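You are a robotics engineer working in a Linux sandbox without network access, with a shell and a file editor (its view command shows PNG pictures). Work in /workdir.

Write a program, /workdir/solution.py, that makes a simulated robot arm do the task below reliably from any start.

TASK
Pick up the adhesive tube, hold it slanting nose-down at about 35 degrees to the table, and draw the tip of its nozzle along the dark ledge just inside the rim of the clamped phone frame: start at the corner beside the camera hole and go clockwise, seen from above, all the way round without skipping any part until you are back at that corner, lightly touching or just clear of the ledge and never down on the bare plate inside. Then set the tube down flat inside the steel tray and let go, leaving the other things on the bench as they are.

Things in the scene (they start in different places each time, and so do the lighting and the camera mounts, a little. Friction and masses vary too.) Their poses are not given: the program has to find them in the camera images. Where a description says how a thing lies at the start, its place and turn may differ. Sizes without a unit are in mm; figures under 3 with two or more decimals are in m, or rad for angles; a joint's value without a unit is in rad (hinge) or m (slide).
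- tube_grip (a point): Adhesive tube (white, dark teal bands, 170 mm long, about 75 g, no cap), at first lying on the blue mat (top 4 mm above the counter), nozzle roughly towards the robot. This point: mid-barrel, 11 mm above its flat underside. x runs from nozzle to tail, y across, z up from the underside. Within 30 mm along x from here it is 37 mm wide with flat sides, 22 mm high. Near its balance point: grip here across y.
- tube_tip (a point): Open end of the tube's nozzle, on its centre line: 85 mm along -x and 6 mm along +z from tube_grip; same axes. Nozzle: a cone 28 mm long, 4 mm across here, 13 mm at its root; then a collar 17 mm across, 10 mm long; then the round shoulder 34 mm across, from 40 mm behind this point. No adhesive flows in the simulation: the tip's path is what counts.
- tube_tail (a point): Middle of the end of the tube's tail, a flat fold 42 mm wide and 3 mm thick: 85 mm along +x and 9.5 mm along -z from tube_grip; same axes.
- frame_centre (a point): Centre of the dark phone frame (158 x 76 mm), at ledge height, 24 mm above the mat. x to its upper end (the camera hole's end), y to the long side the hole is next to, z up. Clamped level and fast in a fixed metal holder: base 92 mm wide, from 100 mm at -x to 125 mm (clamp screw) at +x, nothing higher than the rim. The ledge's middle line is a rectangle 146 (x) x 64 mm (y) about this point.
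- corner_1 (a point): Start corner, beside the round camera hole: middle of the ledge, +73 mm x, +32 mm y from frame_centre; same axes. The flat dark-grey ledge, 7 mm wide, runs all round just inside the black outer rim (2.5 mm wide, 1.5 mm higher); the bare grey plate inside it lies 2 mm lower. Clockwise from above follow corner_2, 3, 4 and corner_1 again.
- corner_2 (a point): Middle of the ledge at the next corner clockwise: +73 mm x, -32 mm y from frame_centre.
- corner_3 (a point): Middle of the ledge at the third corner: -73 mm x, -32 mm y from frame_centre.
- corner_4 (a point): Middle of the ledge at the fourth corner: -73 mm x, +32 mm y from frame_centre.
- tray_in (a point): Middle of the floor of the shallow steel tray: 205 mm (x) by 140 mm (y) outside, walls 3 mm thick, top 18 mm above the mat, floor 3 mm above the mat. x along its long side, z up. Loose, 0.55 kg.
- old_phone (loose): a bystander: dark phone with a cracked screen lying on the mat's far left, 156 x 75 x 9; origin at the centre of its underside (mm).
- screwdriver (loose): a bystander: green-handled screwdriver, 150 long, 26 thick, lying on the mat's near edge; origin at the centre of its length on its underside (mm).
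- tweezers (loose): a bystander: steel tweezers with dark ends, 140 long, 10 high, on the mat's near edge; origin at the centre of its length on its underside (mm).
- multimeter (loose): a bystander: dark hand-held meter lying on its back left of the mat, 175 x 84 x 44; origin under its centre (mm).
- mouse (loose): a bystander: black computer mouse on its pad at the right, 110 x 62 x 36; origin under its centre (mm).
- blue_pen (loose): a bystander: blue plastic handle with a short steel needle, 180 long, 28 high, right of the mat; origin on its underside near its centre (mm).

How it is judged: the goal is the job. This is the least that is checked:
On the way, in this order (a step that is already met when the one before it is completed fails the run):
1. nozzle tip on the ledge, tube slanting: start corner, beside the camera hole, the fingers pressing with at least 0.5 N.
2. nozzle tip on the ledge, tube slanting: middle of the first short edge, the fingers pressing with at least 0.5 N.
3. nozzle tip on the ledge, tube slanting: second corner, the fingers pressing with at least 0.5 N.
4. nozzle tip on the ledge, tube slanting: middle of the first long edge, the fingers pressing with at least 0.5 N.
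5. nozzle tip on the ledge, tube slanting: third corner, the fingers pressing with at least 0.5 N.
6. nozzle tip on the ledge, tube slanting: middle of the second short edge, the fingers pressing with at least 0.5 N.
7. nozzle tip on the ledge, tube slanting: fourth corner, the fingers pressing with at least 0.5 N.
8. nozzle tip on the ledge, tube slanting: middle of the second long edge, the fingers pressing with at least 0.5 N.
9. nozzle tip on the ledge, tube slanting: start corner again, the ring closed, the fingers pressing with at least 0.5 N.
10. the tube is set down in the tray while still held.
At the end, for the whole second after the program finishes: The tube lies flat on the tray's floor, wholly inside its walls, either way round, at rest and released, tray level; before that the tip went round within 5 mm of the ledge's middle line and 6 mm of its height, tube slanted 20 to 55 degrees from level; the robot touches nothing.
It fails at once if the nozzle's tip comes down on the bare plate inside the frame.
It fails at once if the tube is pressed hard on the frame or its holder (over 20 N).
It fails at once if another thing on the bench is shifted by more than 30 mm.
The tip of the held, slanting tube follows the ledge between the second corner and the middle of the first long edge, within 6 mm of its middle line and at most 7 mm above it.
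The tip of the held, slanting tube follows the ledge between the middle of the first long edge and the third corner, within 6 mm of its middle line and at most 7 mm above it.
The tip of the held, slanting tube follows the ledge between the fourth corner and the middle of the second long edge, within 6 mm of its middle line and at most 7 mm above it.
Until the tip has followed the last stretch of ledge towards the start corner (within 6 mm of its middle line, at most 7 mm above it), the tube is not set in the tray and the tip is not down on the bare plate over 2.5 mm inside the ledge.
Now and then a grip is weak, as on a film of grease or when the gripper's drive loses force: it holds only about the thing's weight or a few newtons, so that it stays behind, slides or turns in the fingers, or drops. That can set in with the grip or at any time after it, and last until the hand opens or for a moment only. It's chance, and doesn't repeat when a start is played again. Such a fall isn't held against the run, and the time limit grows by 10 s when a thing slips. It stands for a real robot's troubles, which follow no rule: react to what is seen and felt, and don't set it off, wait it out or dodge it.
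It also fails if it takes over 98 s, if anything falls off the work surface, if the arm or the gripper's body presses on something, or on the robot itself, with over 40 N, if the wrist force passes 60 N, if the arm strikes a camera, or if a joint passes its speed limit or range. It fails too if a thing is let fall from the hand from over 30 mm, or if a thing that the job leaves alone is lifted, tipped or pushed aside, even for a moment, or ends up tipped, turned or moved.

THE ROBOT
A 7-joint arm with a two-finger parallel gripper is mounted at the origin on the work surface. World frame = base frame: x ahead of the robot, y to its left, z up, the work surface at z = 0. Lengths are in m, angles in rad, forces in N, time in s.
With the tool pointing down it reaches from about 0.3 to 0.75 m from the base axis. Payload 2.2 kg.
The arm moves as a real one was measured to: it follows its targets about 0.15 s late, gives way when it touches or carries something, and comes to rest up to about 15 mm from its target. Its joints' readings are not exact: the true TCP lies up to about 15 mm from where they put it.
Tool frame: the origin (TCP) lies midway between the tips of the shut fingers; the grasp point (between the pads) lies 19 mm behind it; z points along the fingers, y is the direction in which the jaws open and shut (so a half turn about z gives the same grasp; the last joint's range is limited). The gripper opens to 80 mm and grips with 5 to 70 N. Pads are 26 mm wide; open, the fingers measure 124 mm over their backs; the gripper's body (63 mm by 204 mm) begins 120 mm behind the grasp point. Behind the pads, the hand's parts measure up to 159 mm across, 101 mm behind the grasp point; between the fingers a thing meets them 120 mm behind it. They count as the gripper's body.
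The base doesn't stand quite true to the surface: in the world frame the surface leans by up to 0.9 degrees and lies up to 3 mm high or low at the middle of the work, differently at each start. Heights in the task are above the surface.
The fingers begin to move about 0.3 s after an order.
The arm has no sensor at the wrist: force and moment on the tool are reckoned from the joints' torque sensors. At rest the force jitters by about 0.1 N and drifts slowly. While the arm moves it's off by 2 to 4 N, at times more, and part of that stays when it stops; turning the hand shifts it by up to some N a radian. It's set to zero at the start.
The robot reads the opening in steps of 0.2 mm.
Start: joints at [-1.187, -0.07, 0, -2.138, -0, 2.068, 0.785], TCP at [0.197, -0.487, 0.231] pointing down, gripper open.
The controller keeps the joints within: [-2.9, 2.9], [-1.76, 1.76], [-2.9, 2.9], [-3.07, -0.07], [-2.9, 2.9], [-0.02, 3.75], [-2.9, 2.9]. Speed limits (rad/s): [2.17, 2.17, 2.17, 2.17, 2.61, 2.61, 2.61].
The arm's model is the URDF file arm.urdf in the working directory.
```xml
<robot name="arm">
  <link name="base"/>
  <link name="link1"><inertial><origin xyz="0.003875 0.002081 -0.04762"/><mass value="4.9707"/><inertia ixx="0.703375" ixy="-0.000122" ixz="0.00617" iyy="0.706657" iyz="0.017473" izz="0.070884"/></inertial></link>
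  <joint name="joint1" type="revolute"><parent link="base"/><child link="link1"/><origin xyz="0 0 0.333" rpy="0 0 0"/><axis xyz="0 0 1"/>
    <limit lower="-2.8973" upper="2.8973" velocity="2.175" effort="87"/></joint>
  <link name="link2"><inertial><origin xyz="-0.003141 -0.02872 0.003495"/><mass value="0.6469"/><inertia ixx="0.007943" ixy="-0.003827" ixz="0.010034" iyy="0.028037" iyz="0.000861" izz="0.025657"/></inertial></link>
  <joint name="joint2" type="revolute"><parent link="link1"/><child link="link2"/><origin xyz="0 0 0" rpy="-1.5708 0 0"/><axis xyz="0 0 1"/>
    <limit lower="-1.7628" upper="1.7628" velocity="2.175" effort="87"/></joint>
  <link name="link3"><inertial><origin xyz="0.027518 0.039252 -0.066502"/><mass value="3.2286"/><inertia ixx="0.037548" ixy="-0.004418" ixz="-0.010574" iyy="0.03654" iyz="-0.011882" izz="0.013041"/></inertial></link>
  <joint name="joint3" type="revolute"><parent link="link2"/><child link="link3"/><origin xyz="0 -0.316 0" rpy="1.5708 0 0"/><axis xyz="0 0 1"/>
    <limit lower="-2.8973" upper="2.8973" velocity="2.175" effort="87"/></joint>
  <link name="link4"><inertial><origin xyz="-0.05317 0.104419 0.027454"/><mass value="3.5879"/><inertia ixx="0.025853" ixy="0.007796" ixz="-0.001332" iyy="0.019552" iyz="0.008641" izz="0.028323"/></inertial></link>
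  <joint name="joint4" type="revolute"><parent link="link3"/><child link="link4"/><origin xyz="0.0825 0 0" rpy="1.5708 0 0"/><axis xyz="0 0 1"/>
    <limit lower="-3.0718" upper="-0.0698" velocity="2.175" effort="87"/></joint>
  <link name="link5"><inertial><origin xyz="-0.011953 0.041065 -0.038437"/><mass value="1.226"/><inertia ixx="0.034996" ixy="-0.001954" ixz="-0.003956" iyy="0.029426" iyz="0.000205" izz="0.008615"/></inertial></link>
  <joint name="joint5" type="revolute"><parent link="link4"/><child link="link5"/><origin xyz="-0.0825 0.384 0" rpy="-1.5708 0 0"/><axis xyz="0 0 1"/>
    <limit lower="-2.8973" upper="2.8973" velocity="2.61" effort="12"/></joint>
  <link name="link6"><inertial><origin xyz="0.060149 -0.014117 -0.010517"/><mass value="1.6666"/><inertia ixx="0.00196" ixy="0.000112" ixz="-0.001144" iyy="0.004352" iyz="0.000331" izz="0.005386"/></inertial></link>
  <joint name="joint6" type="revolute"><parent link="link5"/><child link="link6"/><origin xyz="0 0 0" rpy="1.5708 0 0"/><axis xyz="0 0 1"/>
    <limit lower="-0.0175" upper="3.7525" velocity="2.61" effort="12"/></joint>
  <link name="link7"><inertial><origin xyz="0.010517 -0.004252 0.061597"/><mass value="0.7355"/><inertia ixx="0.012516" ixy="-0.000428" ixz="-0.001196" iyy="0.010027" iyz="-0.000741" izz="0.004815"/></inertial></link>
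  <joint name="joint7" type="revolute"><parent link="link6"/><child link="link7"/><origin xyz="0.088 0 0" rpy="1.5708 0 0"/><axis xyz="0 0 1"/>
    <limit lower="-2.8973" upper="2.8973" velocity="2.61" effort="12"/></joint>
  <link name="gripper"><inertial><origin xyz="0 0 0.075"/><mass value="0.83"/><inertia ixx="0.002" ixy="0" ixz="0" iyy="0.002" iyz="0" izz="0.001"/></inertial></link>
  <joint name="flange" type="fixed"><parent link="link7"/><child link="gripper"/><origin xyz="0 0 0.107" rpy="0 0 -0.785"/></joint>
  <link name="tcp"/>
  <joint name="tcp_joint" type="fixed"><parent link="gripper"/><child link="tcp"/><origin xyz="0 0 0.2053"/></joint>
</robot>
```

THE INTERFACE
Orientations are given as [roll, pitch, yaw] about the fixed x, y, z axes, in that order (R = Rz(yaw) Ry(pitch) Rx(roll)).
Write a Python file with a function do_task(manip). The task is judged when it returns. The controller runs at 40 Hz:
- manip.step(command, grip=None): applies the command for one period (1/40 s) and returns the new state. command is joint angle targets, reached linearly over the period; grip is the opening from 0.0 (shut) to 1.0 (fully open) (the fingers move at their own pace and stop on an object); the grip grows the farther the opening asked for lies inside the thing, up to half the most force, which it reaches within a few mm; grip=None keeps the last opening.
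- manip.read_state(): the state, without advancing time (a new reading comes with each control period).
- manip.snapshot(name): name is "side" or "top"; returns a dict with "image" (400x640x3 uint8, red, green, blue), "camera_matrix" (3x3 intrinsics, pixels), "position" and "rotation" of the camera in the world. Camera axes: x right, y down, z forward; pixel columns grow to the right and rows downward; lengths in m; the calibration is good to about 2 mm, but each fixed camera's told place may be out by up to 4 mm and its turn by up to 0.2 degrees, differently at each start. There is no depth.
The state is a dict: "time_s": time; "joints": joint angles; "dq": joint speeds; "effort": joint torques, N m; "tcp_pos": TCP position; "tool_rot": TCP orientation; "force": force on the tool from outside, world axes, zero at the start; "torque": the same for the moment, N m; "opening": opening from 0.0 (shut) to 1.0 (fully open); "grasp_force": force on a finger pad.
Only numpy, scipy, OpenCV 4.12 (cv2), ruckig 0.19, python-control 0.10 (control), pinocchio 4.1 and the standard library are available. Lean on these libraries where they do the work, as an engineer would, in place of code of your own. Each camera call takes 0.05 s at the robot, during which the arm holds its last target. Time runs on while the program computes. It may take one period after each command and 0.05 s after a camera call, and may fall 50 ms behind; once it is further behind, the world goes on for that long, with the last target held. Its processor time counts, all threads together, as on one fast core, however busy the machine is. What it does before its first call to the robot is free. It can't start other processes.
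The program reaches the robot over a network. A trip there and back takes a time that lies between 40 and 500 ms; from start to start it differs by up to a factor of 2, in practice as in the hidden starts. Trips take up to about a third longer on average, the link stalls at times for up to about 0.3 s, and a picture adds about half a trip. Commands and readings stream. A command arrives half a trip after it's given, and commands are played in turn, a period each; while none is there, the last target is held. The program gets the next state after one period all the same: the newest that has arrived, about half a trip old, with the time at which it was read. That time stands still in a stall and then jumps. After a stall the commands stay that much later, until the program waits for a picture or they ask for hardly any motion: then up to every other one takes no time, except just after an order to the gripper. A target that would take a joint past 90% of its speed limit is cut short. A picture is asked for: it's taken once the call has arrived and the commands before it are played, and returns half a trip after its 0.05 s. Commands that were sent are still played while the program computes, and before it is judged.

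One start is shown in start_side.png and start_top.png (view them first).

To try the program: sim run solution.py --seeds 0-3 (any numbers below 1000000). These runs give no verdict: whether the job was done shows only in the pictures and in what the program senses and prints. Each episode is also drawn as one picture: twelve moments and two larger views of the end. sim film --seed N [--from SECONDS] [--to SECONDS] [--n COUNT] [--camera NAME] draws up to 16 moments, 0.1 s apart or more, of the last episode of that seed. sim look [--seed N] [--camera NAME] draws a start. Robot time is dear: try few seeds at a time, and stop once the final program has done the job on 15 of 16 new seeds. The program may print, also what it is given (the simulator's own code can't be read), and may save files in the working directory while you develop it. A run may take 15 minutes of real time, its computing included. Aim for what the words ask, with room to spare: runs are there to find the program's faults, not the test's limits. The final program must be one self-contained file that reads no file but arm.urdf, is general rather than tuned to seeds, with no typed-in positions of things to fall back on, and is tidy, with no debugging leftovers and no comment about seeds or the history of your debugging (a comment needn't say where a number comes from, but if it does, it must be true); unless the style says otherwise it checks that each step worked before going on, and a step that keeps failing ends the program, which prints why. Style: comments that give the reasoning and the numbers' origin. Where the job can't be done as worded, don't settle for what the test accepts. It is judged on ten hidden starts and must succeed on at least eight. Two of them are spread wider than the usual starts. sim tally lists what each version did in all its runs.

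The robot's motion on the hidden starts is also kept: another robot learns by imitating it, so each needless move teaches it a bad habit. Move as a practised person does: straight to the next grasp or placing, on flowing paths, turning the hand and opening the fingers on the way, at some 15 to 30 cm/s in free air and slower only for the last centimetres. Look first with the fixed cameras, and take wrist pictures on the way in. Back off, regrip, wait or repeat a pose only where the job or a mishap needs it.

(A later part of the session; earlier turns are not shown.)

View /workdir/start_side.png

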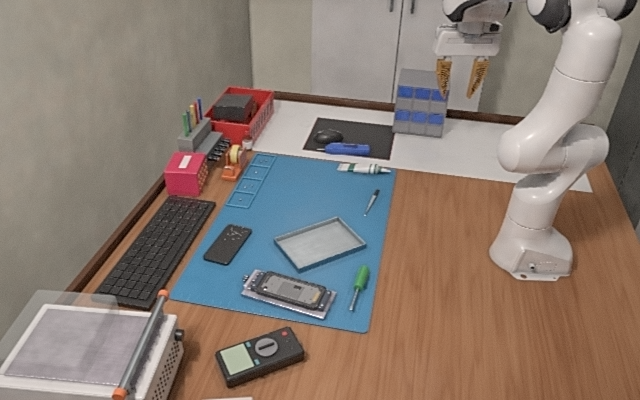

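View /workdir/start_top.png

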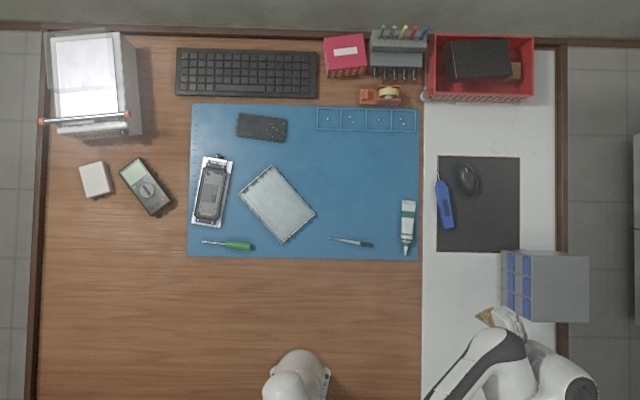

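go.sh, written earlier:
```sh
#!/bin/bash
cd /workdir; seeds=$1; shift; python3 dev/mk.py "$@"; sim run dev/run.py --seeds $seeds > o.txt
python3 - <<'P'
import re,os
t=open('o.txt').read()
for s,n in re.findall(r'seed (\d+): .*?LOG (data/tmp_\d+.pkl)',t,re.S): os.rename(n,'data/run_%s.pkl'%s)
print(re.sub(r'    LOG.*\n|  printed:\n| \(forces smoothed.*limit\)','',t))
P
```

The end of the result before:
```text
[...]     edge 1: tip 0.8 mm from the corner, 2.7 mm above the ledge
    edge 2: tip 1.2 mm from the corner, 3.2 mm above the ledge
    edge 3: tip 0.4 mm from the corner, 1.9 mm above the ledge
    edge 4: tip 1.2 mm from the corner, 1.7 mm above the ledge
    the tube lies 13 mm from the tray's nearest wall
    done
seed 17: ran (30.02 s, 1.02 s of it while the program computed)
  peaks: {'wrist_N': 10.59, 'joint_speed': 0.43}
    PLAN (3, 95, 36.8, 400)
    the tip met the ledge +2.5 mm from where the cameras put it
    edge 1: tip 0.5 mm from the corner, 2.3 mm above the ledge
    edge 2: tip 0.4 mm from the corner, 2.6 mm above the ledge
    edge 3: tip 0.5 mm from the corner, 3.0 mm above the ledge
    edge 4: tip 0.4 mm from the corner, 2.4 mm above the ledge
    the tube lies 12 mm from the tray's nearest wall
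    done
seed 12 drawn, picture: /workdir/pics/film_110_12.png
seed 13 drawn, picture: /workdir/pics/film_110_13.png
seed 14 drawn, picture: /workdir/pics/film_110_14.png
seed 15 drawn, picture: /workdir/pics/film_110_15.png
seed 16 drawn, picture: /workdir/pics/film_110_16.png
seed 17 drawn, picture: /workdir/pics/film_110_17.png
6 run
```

```bash
cd /workdir && cat -n solution.py | sed -n 1,560p
```

```bash
cd /workdir && cat -n solution.py | sed -n 560,1200p
```

```bash
cd /workdir && ls dev data pics | head -200; cat dev/go.sh; cat dev/slip*; sim tally
```

```text
     1	"""Run an adhesive tube's nozzle round the ledge of a phone frame, then lay it in the tray.
     2	
     3	The tip must stay within a few mm of the ledge, while the arm's friction and its joint
     4	readings are each good for errors of up to 15 mm. Three things close that gap:
     5	
     6	* Arm: a model of the joint servo, its friction learnt while moving, is fed forward, so
     7	  that the joint readings follow the planned path.
     8	* Vision: painted models of the frame and the tube are fitted to both cameras' pictures.
     9	  The cameras are first registered on the frame, so their errors cancel between the two.
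    10	* Hand: a Kalman filter turns each sighting of the held tube into joint offsets and the
    11	  tube's seat in the fingers. A sighting that doesn't fit them reveals a slip.
    12	
    13	Lengths are in m and angles in rad, except in the tables of shapes, which are in mm.
    14	Poses are 4x4 matrices; a twist is (translation, rotation) in the moved body's own axes.
    15	"""
    16	from collections import deque
    17	from copy import copy
    18	
    19	import cv2
    20	import numpy as np
    21	import pinocchio as pin
    22	from scipy.ndimage import convolve1d, uniform_filter1d
    23	from scipy.optimize import least_squares
    24	from scipy.sparse import coo_matrix
    25	from scipy.spatial.transform import Rotation
    26	
    27	MM = 1e-3
    28	DEG = np.pi / 180
    29	DT = 1 / 40
    30	UP = np.array([0.0, 0.0, 1.0])
    31	
    32	# Sizes from the task's description.
    33	MAT_TOP = 4 * MM
    34	LEDGE_HEIGHT = 24 * MM                      # above the mat
    35	TRAY_FLOOR = 3 * MM                         # above the mat
    36	TRAY_INSIDE = np.array([99.5, 67]) * MM     # half sizes
    37	GRIP_HEIGHT = 11 * MM                       # tube_grip above the tube's underside
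    38	TIP = np.array([-85, 0, 6]) * MM            # in the tube's axes, from tube_grip
    39	TUBE_OUTLINE = np.array([(-85, 0, 6), (-45, 17, 6), (-45, -17, 6),
    40	                         (85, 21, -9.5), (85, -21, -9.5)]) * MM
    41	RING = np.array([(73, 32, 0), (73, -32, 0), (-73, -32, 0), (-73, 32, 0), (73, 32, 0)]) * MM
    42	SLANT = 35 * DEG
    43	FULL_OPENING = 80 * MM
    44	
    45	# The nozzle's lip (2 mm radius, slanted) touches when the tip is this far above the ledge.
    46	TIP_TOUCHES = 2 * MM * np.cos(SLANT)
    47	TIP_HEIGHT = TIP_TOUCHES + 0.8 * MM         # just clear, so that nothing drags on the tip
    48	# Until the held tube has been seen, its tip's height is unsure by about 20 mm.
    49	HOVER = 30 * MM
    50	# The fingertips stop this far above the tube's underside, so the tube lands first.
    51	FINGER_LIFT = 3 * MM
    52	# The first leaves 18 mm beside the 37 mm barrel, and about as much to a neighbour 60 mm from
    53	# its axis. The second will do once the cameras have shown where the hand really is.
    54	WIDE_OPENING, NARROW_OPENING = 74 * MM, 58 * MM
    55	FIRM_GRIP = 20.0                            # N; a sound grip reads about 35
    56	TUBE_WEIGHT = 0.075 * 9.81
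    57	
    58	# m/s. A touch is noticed about 0.3 s late and the arm yields about 1 N per mm, so FEEL
    59	# presses with some 10 N, and CREEP with less than the 3 N that turn the tube in the fingers.
    60	FAST, NEAR, DRAW, FEEL, CREEP = 0.28, 0.13, 0.05, 0.03, 0.006
    61	WRIST_SPEED = 1.1                           # rad/s, well inside the limit of 2.61
    62	MAX_MISHAPS = 5
    63	
    64	
    65	class GiveUp(Exception):
    66	    """A step can't be made to work."""
    67	
    68	
    69	class Mishap(Exception):
    70	    """A step went wrong, but can be tried again."""
    71	
    72	
    73	class Slip(Mishap):
    74	    """The grip can't be trusted any more."""
    75	
    76	
    77	# ------------------------------------------------------------------------------ geometry
    78	
    79	def rigid(position=(0, 0, 0), rpy=(0, 0, 0)):
    80	    T = np.eye(4)
    81	    T[:3, :3] = pin.rpy.rpyToMatrix(*map(float, rpy))
    82	    T[:3, 3] = position
    83	    return T
    84	
    85	
    86	def apply(T, points):
    87	    return np.asarray(points) @ T[:3, :3].T + T[:3, 3]
    88	
    89	
    90	def nudged(T, twist):
    91	    return T @ pin.exp6(np.asarray(twist, float)).homogeneous
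    92	
    93	
    94	def twist_between(A, B):
    95	    return pin.log6(np.linalg.inv(A) @ B).vector
    96	
    97	
    98	def heading(T):
    99	    return np.arctan2(T[1, 0], T[0, 0])
   100	
   101	
   102	def spread(mm, degrees):
   103	    """Covariance of a twist, from the standard deviations along and about x, y and z."""
   104	    return np.diag(np.r_[np.multiply(mm, MM), np.multiply(degrees, DEG)] ** 2)
   105	
   106	
   107	HAND_DOWN = rigid(rpy=(np.pi, 0, 0))
   108	HALF_TURN = rigid(rpy=(0, 0, np.pi))
   109	# Between flat jaws a tube can only slide along x and z, and turn about y.
   110	SLIP = spread((15, 0, 6), (0, 25, 0))
   111	
   112	
   113	# ------------------------------------------------------------------------------ pictures
   114	
   115	def blur(image, sigma):
   116	    return cv2.GaussianBlur(image, (0, 0), sigma).reshape(image.shape)
   117	
   118	
   119	def through_lens(image):
   120	    """The cameras' blur and sharpening, with widths in pixels fitted to their pictures."""
   121	    soft = blur(image, 0.6)
   122	    return 1.45 * soft - 0.45 * blur(soft, 1.4)
   123	
   124	
   125	def grown(mask, pixels):
   126	    return cv2.dilate(mask.astype(np.uint8), np.ones((2 * pixels + 1,) * 2, np.uint8)) > 0
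   127	
   128	
   129	def tints(rgb):
   130	    """Redness (against blue) and greenness; as ratios they hardly change in a shadow."""
   131	    r, g, b = cv2.split(rgb)
   132	    total = r + g + b + 30
   133	    return (r - b) / total, np.minimum(g - r, g - b) / total
   134	
   135	
   136	class Photo:
   137	    """A picture with its camera, the bench behind the tube and the pixels worth using."""
   138	
   139	    def __init__(self, shot, bench=None):
   140	        self.rgb = shot["image"].astype(np.float32)
   141	        self.grey = cv2.cvtColor(self.rgb, cv2.COLOR_RGB2GRAY)
   142	        self.R = rigid(rpy=shot["rotation"])[:3, :3]
   143	        self.eye = np.array(shot["position"])
   144	        self.focal = shot["camera_matrix"][0, 0]
   145	        self.centre = np.array(shot["camera_matrix"][:2, 2]) if bench is None else bench.centre
   146	        self.bench = self if bench is None else bench
   147	        self.usable = np.ones(self.grey.shape, bool)
   148	
   149	    def project(self, points):
   150	        p = (points - self.eye) @ self.R
   151	        return p[..., :2] / p[..., 2:] * self.focal + self.centre
   152	
   153	    def rays(self, pixels):
   154	        """World directions through the pixels, scaled to unit depth."""
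   155	        xy = (pixels - self.centre) / self.focal
   156	        return np.concatenate([xy, np.ones_like(xy[..., :1])], -1) @ self.R.T
   157	
   158	    def window(self, points, margin):
   159	        uv = self.project(points).reshape(-1, 2)
   160	        size = np.array(self.grey.shape[::-1])
   161	        u0, v0 = np.clip(uv.min(0) - margin, 0, size - 8).astype(int)
   162	        u1, v1 = np.clip(uv.max(0) + margin + 1, (u0 + 8, v0 + 8), size).astype(int)
   163	        return np.s_[v0:v1, u0:u1]
   164	
   165	    def silhouette(self, points):
   166	        mask = np.zeros(self.grey.shape, np.uint8)
   167	        outline = np.rint(self.project(points).reshape(-1, 2)).astype(np.int32)
   168	        return cv2.fillConvexPoly(mask, cv2.convexHull(outline), 1) > 0
   169	
   170	    def from_above(self, pose, half_size, cell):
   171	        """The picture laid on a grid in the pose's x-y plane, and the grid's points."""
   172	        x, y = np.meshgrid(*(np.arange(-h, h + cell / 2, cell) for h in half_size))
   173	        points = apply(pose, np.dstack([x, y, 0 * x]))
   174	        uv = self.project(points).astype(np.float32)
   175	        return cv2.remap(self.rgb, uv, None, cv2.INTER_LINEAR), points
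   176	
   177	    def mask_hand(self, tool, opening):
   178	        """Rule out the gripper. Its pose is only roughly known, so near the fingers their
   179	        orange is ruled out too, unless the bench there is as orange."""
   180	        # The body is 63 by 204 mm, but pictures show it thinner where the fingers begin.
   181	        body = [(side * x, y, z) for side in (-1, 1) for y in (-102, 102)
   182	                for x, z in ((21, -139), (32, -175), (32, -300))]
   183	        hidden = grown(self.silhouette(apply(tool, np.array(body) * MM)), 1)
   184	        redness = tints(self.rgb)[0]
   185	        orange = grown((redness > 0.1) & (tints(self.bench.rgb)[0] < 0.1), 1)
   186	        pad = opening / 2 / MM
   187	        wedge = [(pad, 0), (pad + 7, 0), (pad, -125), (pad + 40, -125)]     # from pictures
   188	        for side in (-1, 1):
   189	            finger = [(x, side * y, z) for x in (-13, 13) for y, z in wedge]
   190	            finger = self.silhouette(apply(tool, np.array(finger) * MM))
   191	            hidden |= finger | grown(finger, 7) & orange | grown(finger, 2) & (redness > 0.1)
   192	        self.usable = ~hidden
   193	
   194	    def without(self, points):
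   195	        """Paint out a thing and its shadow, leaving the bench behind it."""
   196	        hole = grown(self.silhouette(points), 6).astype(np.uint8)
   197	        self.rgb = cv2.inpaint(self.rgb.astype(np.uint8), hole, 3, cv2.INPAINT_TELEA)
   198	        self.rgb = self.rgb.astype(np.float32)
   199	        self.grey = cv2.cvtColor(self.rgb, cv2.COLOR_RGB2GRAY)
   200	
   201	
   202	# ------------------------------------------------------------- finding things on the bench
   203	
   204	# Rough looks from above: (x0, x1, y0, y1, colour) patches, painted in turn on the mat's
   205	# blue. The sizes not in the task's description, and the colours, are read off pictures.
   206	MAT_BLUE, WHITE, TEAL, STEEL = (70, 125, 155), (200, 200, 200), (60, 120, 95), (140, 140, 140)
   207	TUBE_LOOK = [(-85, -57, -4, 4, WHITE), (-57, -47, -8, 8, TEAL), (-47, 85, -19, 19, WHITE),
   208	             (-39, -34, -17, 17, TEAL), (-22, -19, -18, 18, TEAL), (31, 51, -20, 20, TEAL)]
   209	FRAME_LOOK = [(-100, 108, -46, 46, STEEL), (-93, 99, -30, 30, (65, 65, 70)),
   210	              (-79, 79, -38, 38, (50, 50, 50)), (-69, 69, -28, 28, (120, 120, 120)),
   211	              (-67, -61, -15, 15, (170, 140, 80)), (-20, -3, -17, -7, (50, 50, 50)),
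   212	              (54, 62, 14, 22, (40, 40, 40))]
   213	TRAY_LOOK = [(-102, 102, -70, 70, STEEL)]
   214	
   215	
   216	def features(rgb, brightness_weight):
   217	    """Colour, which survives changes of light, and the logarithm of brightness."""
   218	    redness, greenness = tints(rgb)
   219	    brightness = np.log(cv2.cvtColor(rgb, cv2.COLOR_RGB2GRAY) + 20)
   220	    return cv2.merge([redness, np.maximum(greenness, 0), brightness_weight * brightness])
   221	
   222	
   223	def match_look(top, look, brightness_weight, around, reach, turns, cell):
   224	    """Best correlation of a look with the top picture near a pose: (score, pose)."""
   225	    half = np.abs([patch[:4] for patch in look]).max(0).reshape(2, 2).max(1) + 12
   226	    canvas = np.full((2 * half[1], 2 * half[0], 3), MAT_BLUE, np.float32)
   227	    for x0, x1, y0, y1, colour in look:
   228	        canvas[y0 + half[1]:y1 + half[1], x0 + half[0]:x1 + half[0]] = colour
   229	    w, h = np.rint(2 * half * MM / cell).astype(int)
   230	    template = features(cv2.resize(canvas, (w, h), interpolation=cv2.INTER_AREA),
   231	                        brightness_weight)
   232	    view, points = top.from_above(around, np.add(reach, half.max() * MM), cell)
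   233	    view = features(view, brightness_weight)
   234	    best = (-1, None)
   235	    for turn in turns:
   236	        # Turn the view, on a canvas just large enough for the places searched.
   237	        c, s = np.cos(turn), np.sin(turn)
   238	        size = (np.abs([[c, s], [s, c]]) @ reach * 2 / cell + (w, h)).astype(int)
   239	        R = np.array([[c, -s], [s, c]])
   240	        origin = (np.array(view.shape[1::-1]) - 1) / 2 - R @ (size - 1) / 2
   241	        turned = cv2.warpAffine(view, np.c_[R, origin], size,
   242	                                flags=cv2.INTER_LINEAR | cv2.WARP_INVERSE_MAP,
   243	                                borderMode=cv2.BORDER_REFLECT)
   244	        scores = cv2.matchTemplate(turned, template, cv2.TM_CCOEFF_NORMED)
   245	        v, u = np.indices(scores.shape)
   246	        places = (np.dstack([u + (w - 1) / 2, v + (h - 1) / 2]) @ R.T + origin) * cell
   247	        places -= (np.array(view.shape[1::-1]) - 1) / 2 * cell
   248	        scores[(np.abs(places) > reach).any(-1)] = -1
   249	        i = np.unravel_index(scores.argmax(), scores.shape)
   250	        if scores[i] > best[0]:
   251	            best = scores[i], around @ rigid((*places[i], 0), (0, 0, turn))
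   252	    return best
   253	
   254	
   255	def find_mat(top):
   256	    """The blue mat's pose (level, at its nominal height) and half size, and a copy of the
   257	    photo in which the mat covers everything around it too."""
   258	    redness, _ = tints(blur(top.rgb, 1.5))
   259	    _, labels, stats, _ = cv2.connectedComponentsWithStats((redness < -0.1).astype(np.uint8))
   260	    if len(stats) < 2:
   261	        raise GiveUp("the blue mat isn't in the top picture")
   262	    blue = labels == 1 + stats[1:, cv2.CC_STAT_AREA].argmax()
   263	    rays = top.rays(np.argwhere(blue)[:, ::-1])
   264	    points = top.eye + rays * (MAT_TOP - top.eye[2]) / rays[:, 2:]
   265	    corners = cv2.boxPoints(cv2.minAreaRect(points[:, :2].astype(np.float32)))
   266	    plain = copy(top)
   267	    plain.rgb = np.where(top.silhouette(np.c_[corners, np.full(4, MAT_TOP)])[..., None],
   268	                         top.rgb, np.median(top.rgb[blue], 0))
   269	    low, high = points.min(0), points.max(0)
   270	    return (rigid((low + high) / 2), (high - low)[:2] / 2), plain
   271	
   272	
   273	def find_on_mat(top, mat, name, look, height, brightness_weight):
   274	    """Search the whole mat coarsely, then the best place finely and both ways round."""
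   275	    pose, half_size = mat
   276	    level = pose @ rigid(height * UP)
   277	    turns = np.arange(0, 180 if name == "tray" else 360, 10) * DEG
   278	    _, pose = match_look(top, look, brightness_weight, level, half_size - 20 * MM, turns, 6 * MM)
   279	    turns = np.arange(-7.5, 8, 1.5) * DEG
   280	    score, pose = match_look(top, look, brightness_weight, pose, np.full(2, 14 * MM),
   281	                             np.r_[turns, turns + np.pi], 2 * MM)
   282	    if score < 0.45:
   283	        raise GiveUp(f"no {name} found on the mat (best match {score:.2f})")
   284	    return pose
   285	
   286	
   287	# --------------------------------------------------------------- fitting painted models
< truncated lines 288-318 >
...ble = terms[..., 0], photo.grey[window], photo.usable[window]
   319	
   320	        # The bench behind, dimmed as the pixels around the shape are by the arm's shadow.
   321	        touched = grown(sharp[..., 0] > 0.05, 1)
   322	        around = (usable & ~touched).astype(np.float32)
   323	        now, before = (blur(around * g, 1.5) + 0.02 * blur(around * g, 5) + 1e-4
   324	                       for g in (seen, photo.bench.grey[window]))
   325	        behind = photo.bench.grey[window] * now / before
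   326	
   327	        used = grown(touched, 1) & usable
   328	        if used.sum() < 40:
   329	            return np.zeros((0, 9)), np.zeros(0), 1.0
   330	        pixels = np.argwhere(used)[:, ::-1] + (window[1].start, window[0].start)
   331	        # Two more terms let the light fade across the shape.
   332	        A = np.c_[terms[used], cover[used, None] * (pixels - pixels.mean(0)) / 20]
   333	        ridge = np.diag(np.r_[self.ridge, 1, 1])
   334	        wanted = (seen - (1 - cover) * behind)[used]
   335	        trust = np.ones(len(wanted))
   336	        for _ in range(3):      # Cauchy weights, against glints and the edges of shadows
   337	            weights = np.linalg.solve((A.T * trust) @ A + ridge, (A.T * trust) @ wanted)
   338	            residual = wanted - A @ weights
   339	            noise = max(1.5 * np.median(np.abs(residual)), 3)
   340	            trust = 1 / (1 + (residual / (2.5 * noise)) ** 2)
   341	
   342	        # A pixel changes by its gradient times the image motion of the point it shows.
   343	        painted = (terms @ weights[:-2]).astype(np.float32)
   344	        slope = np.array([[1, -8, 0, 8, -1]], np.float32) / 12
   345	        gradient = np.stack([(cv2.filter2D(painted, -1, k) - behind * cv2.filter2D(cover, -1, k))
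   346	                             [used] for k in (slope, slope.T)], 1)
   347	        eye = apply(np.linalg.inv(pose), photo.eye)
   348	        rays = photo.rays(pixels) @ pose[:3, :3]
   349	        depth = -(eye @ self.facing(eye)) / (rays @ self.facing(eye))
   350	        along_view = -(gradient * (pixels - photo.centre)).sum(1) / photo.focal
   351	        push = np.c_[gradient, along_view] @ photo.R.T @ pose[:3, :3]
   352	        push *= (photo.focal / depth)[:, None]
   353	        outward = pixels - photo.project(pose[:3, 3])
   354	        jacobian = -np.c_[push, np.cross(eye + rays * depth[:, None], push), gradient,
   355	                          (gradient * outward).sum(1)]
   356	
   357	        # Blur makes neighbouring pixels err together, so each counts for a quarter.
   358	        scale = np.sqrt(trust) / (2 * noise)
   359	        contrast = np.abs(seen[used] - np.median(seen[used])).mean()
   360	        return jacobian * scale[:, None], residual * scale, np.abs(residual).mean() / contrast
   361	
   362	    def fit(self, photos, start, expected, covariance, shift_pixels=1e-3):
   363	        """Gauss-Newton fit of the pose, and of the photos' image centres if they may shift.
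   364	        Returns the pose, its covariance and the worst photo's unexplained share."""
   365	        x = np.r_[twist_between(expected, start), np.zeros(2 * len(photos))]
   366	        prior = np.eye(len(x)) / shift_pixels ** 2
   367	        prior[:6, :6] = np.linalg.inv(covariance)
   368	        for _ in range(12):
   369	            normal, pull, misfit = prior.copy(), -prior @ x, 0
   370	            for k, photo in enumerate(photos):
   371	                J, r, unexplained = self.compare(photo, nudged(expected, x[:6]))
   372	                # Apparent size is no measure of distance here, as blur alone changes it by
   373	                # up to 1%: leave out what such a change of scale could explain.
   374	                J, by_scale = J[:, :8], 0.008 * J[:, 8]
   375	                J_clean = J - np.outer(by_scale, by_scale @ J) / (by_scale @ by_scale + 1)
   376	                columns = np.r_[:6, 6 + 2 * k, 7 + 2 * k]
   377	                normal[np.ix_(columns, columns)] += J_clean.T @ J
   378	                pull[columns] += J_clean.T @ r
   379	                misfit = max(misfit, unexplained)
   380	            step = 0.9 * np.linalg.solve(normal, pull)
   381	            x += step
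   382	            for photo, shift in zip(photos, step[6:].reshape(-1, 2)):
   383	                photo.centre = photo.centre + shift
   384	            if step @ normal @ step < 0.3:
   385	                break
   386	        return nudged(expected, x[:6]), np.linalg.inv(normal)[:6, :6], misfit
   387	
   388	
   389	class FrameShape(Shape):
   390	    """The frame's face and long sides, with the plate's marks as measured in pictures.
   391	
   392	    Pictures show no step from the plate to the ledge, and touching the ledge shows that they
   393	    give the plate's level, so the whole model lies 2 mm below the frame's origin. Glare can
   394	    wash out the face but not the upright walls, which is why those are modelled too.
   395	    """
   396	
   397	    def __init__(self):
   398	        def flat(x0, x1, y0, y1, z=0):
   399	            return [(x0, y0, z), (x1, y0, z), (x1, y1, z), (x0, y1, z)]
   400	
   401	        def wall(y):
   402	            return [(-79, y, 1.5), (79, y, 1.5), (79, y, -9), (-79, y, -9)]
   403	
   404	        sides = (-1, 1)
   405	        # In painting order: the quadrilaterals of each zone, and its usual grey.
   406	        zones = [([flat(-95, 95, -65, 0)], 120), ([flat(-95, 95, 0, 65)], 120),
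   407	                 ([wall(-38), wall(38), flat(-79, 79, -38, 38, 1.5)], 35),
   408	                 ([flat(-76.5, 76.5, -35.5, 35.5)], 80),                        # ledge
   409	                 ([flat(-69.5, 69.5, -20.5, 20.5), flat(-61.8, 61.8, -28.4, 28.4)], 135),
   410	                 ([flat(-27.4, 27.9, -18.8, 25.4)], 120), ([flat(-20.5, -3.4, -17.1, -6.8)], 65),
   411	                 ([flat(-66.7, -61.2, -14.7, 14.7)], 160), ([flat(54.6, 61.8, 14.2, 21.3)], 60),
   412	                 ([flat(63.3, 67.6, -20.5, 3.7)], 80),
   413	                 ([flat(-79, 79, s * 35.5, s * 38, 1.5) for s in sides]
   414	                  + [flat(s * 76.5, s * 79, -38, 38, 1.5) for s in sides], 65)]  # rim
   415	        self.quads = (np.array([quad for quads, _ in zones for quad in quads]) - 2 * UP) * MM
   416	        zone = [k for k, (quads, _) in enumerate(zones) for _ in quads]
   417	        self.terms = np.c_[np.ones(len(zone)), np.eye(len(zones))[zone]]
   418	        self.greys = np.array([0] + [grey for _, grey in zones], np.float32)
   419	        self.ridge = np.full(len(self.greys), 1e-3)
   420	
   421	    def modelled(self, photo, pose):
   422	        """The pixels that show only what is modelled: not the round corners or the clamps."""
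   423	        sides = [(x, y, z) for x in (-64, 64) for y in (-40.5, 40.5) for z in (-0.5, -3)]
   424	        return (photo.silhouette(apply(pose, RING * 1.02 - 2 * MM * UP))
   425	                | photo.silhouette(apply(pose, np.array(sides) * MM)))
   426	
   427	    def far_to_near(self, eye):
   428	        return range(len(self.quads))
   429	
   430	    def facing(self, eye):
   431	        return UP
   432	
   433	
   434	class TubeShape(Shape):
   435	    """The tube as a loft of rounded sections, with sizes fitted to pictures of it."""
   436	
   437	    # x, half width, half height, centre's z, squareness (1: ellipse), zone behind it
   438	    SECTIONS = [(-85, 0, 0, 6, 1, 0), (-85, 2.5, 2.5, 6, 1, 0), (-56.5, 6.4, 6.4, 6, 1, 1),
   439	                (-56.4, 8, 8, 6, 1, 1), (-47.3, 8, 8, 6, 1, 2), (-43, 13.6, 13.6, 6, 1, 2),
   440	                (-39.2, 16.2, 16.2, 5.8, 0.97, 3), (-34, 17, 15.9, 5, 0.91, 4),
   441	                (-22.6, 17.1, 14.3, 3.6, 0.69, 3), (-18.7, 17.1, 12.9, 2.5, 0.65, 5),
   442	                (5, 18, 10.8, 0.4, 0.54, 6), (31.5, 19.4, 7.8, -4.1, 0.54, 7),
   443	                (51.2, 20.6, 5.3, -6.8, 0.54, 8), (72, 21.9, 3.8, -9.4, 0.54, 9),
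   444	                (85.3, 21.1, 2.3, -10.6, 0.54, 9)]
   445	    TEAL_ZONES = (1, 3, 7)
   446	
   447	    def __init__(self):
   448	        sides = 16
   449	        angle = (np.arange(sides) + 0.5) * 2 * np.pi / sides
   450	        circle = np.c_[np.cos(angle), np.sin(angle)] / np.cos(np.pi / sides)
   451	        rings = np.array([np.c_[np.full(sides, x),
   452	                                np.sign(circle) * np.abs(circle) ** e * (w, h) + (0, z)]
   453	                          for x, w, h, z, e, _ in self.SECTIONS]) * MM
   454	        turned = np.roll(rings, -1, 1)
   455	        self.quads = np.stack([rings[:-1], turned[:-1], turned[1:], rings[1:]], 2).reshape(-1, 4, 3)
   456	        normals = np.cross(self.quads[:, 2] - self.quads[:, 0], self.quads[:, 3] - self.quads[:, 1])
   457	        self.normals = normals / np.linalg.norm(normals, axis=1, keepdims=True)
   458	        # Brightness: teal, white, an offset per zone for shadows, and shading by the normal.
   459	        zone = np.repeat([section[5] for section in self.SECTIONS[:-1]], sides)
   460	        white = ~np.isin(zone, self.TEAL_ZONES)
   461	        self.terms = np.c_[np.ones(len(zone)), white, np.eye(10)[zone],
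   462	                           self.normals * np.where(white, 1, 0.45)[:, None]]
   463	        self.ridge = np.r_[1e-3, 1e-3, np.full(10, 0.1), np.full(3, 0.3)]
   464	
   465	    def far_to_near(self, eye):
   466	        sight = eye - self.quads.mean(1)
   467	        front = np.flatnonzero((sight * self.normals).sum(1) > 0)
   468	        return front[np.argsort(-np.abs(sight[front, 0]), kind="stable")]
   469	
   470	    def facing(self, eye):
   471	        return eye * (0, 1, 1)
   472	
   473	    def probes(self, xs, across):
   474	        """Points in the tube's mid-plane, at shares `across` of its half width."""
   475	        x, w, _, z = np.array(self.SECTIONS).T[:4]
   476	        return np.array([(a, share * np.interp(a, x, w), np.interp(a, x, z))
   477	                         for a in xs for share in across]) * MM
   478	
   479	
   480	FRAME, TUBE = FrameShape(), TubeShape()
   481	WHITE_PROBES = TUBE.probes((-80, -72, -64, -28, -12, 0, 12, 24, 58, 68, 80), (-0.7, 0, 0.7))
   482	TEAL_PROBES = TUBE.probes((35, 41, 47), (-0.7, 0, 0.7))
   483	CLEAR_PROBES = np.r_[TUBE.probes((-75, -65), (-2.8, 2.8)), TUBE.probes((-93, 93), (0,)),
   484	                     TUBE.probes((15, 25, 60, 75), (-1.45, 1.45))]
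   485	MAX_MISFIT = 0.6        # sound fits leave 0.15 to 0.45 unexplained
   486	
   487	
   488	def register_on_frame(top, side, frame):
   489	    """Fit the frame in both photos while shifting their image centres to agree on it."""
   490	    # The told cameras can disagree by some 5 pixels, too much for the fit: correlate first.
   491	    window = side.window(apply(frame, RING), 3)
   492	    template = through_lens(FRAME.paint(side, frame, window)) @ FRAME.greys
   493	    area = side.grey[side.window(apply(frame, RING), 10)]
   494	    mask = FRAME.modelled(side, frame)[window].astype(np.uint8)
   495	    scores = cv2.matchTemplate(area, template, cv2.TM_CCOEFF_NORMED, mask=mask)
   496	    told = [photo.centre for photo in (top, side)]
   497	    side.centre = side.centre + cv2.minMaxLoc(scores)[3] - 7
   498	    for photo in (top, side):
   499	        photo.usable = FRAME.modelled(photo, frame)
   500	    # Distance and roll show too faintly in so few pixels, so they are held.
   501	    frame, _, misfit = FRAME.fit((top, side), frame, frame,
   502	                                 spread((0.01, 0.01, 0.01), (0.01, 0.45, 3)), shift_pixels=5)
   503	    if misfit > MAX_MISFIT:
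   504	        raise GiveUp(f"the frame doesn't look as it should (misfit {misfit:.2f})")
   505	
   506	    # Put the frame where it needs the least shift of the told cameras (each good to about
   507	    # 1.3 pixels) and of the told height (3 mm), and keep the shifts that remain.
   508	    seen = [photo.project(frame[:3, 3]) for photo in (top, side)]
   509	    top.centre, side.centre = told
   510	
   511	    def errors(position):
   512	        return np.r_[(seen[0] - top.project(position)) / 1.3,
   513	                     (seen[1] - side.project(position)) / 1.3,
   514	                     (position[2] - MAT_TOP - LEDGE_HEIGHT) / (3 * MM)]
   515	
   516	    frame[:3, 3] = least_squares(errors, frame[:3, 3]).x
   517	    for photo, pixel in zip((top, side), seen):
   518	        photo.centre = photo.centre + pixel - photo.project(frame[:3, 3])
   519	        photo.usable[:] = True
   520	    return frame
   521	
   522	
   523	def tube_evidence(photo):
   524	    """Per pixel, how much it looks newly white and newly teal, from 0 to 1."""
   525	    (redness, greenness), (redness0, greenness0) = tints(photo.rgb), tints(photo.bench.rgb)
   526	    recoloured = np.clip(np.hypot(redness - redness0, greenness - greenness0) / 0.06 - 0.4, 0, 1)
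   527	    brighter = np.clip((photo.grey / (photo.bench.grey + 5) - 1.05) / 0.2, 0, 1)
   528	    lit = np.clip(photo.grey / np.median(photo.grey[::8, ::8]) * 3 - 1.5, 0, 1)
   529	    teal = np.clip(greenness / 0.03, 0, 1) * recoloured
   530	    white = np.maximum(recoloured, brighter) * lit * np.clip(2 - np.abs(redness) / 0.07, 0, 1)
   531	    return white * (1 - teal) * photo.usable, teal * photo.usable
   532	
   533	
   534	def score_tube(photos, evidence, rotations, positions):
   535	    """For many poses at once: white and teal where the tube has them, and no white beside it."""
   536	    total = 0
   537	    for photo, (white, teal) in zip(photos, evidence):
   538	        for probes, image in ((WHITE_PROBES, white - teal), (TEAL_PROBES, 0.7 * teal),
   539	                              (CLEAR_PROBES, -0.4 * white)):
   540	            uv = photo.project(probes @ rotations.transpose(0, 2, 1) + positions[:, None])
   541	            total += cv2.remap(image, uv.astype(np.float32), None, cv2.INTER_LINEAR).mean(1)
   542	    return total / len(photos)
   543	
   544	
   545	def search_tube(photos, evidence, expected, covariance):
   546	    """Cross-entropy search for the tube near a pose: (score, pose)."""
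   547	    random = np.random.default_rng(0)
   548	    mean, spread_now, prior = np.zeros(6), 1.5 * covariance, np.linalg.inv(covariance)
   549	    for _ in range(5):
   550	        x = random.multivariate_normal(mean, spread_now, 900)
   551	        rotations = expected[:3, :3] @ Rotation.from_rotvec(x[:, 3:]).as_matrix()
   552	        score = score_tube(photos, evidence, rotations, apply(expected, x[:, :3]))
   553	        best = np.argsort(0.004 * ((x @ prior) * x).sum(1) - score)[:30]
   554	        mean, spread_now = x[best].mean(0), 1.3 * np.cov(x[best].T) + 0.005 * covariance
   555	    turn = np.eye(4)
   556	    turn[:3, :3] = pin.exp3(mean[3:])
   557	    return score[best].mean(), expected @ rigid(mean[:3]) @ turn
   558	
   559	
   560	def locate_tube(photos, guesses, covariance, slip=None):
```

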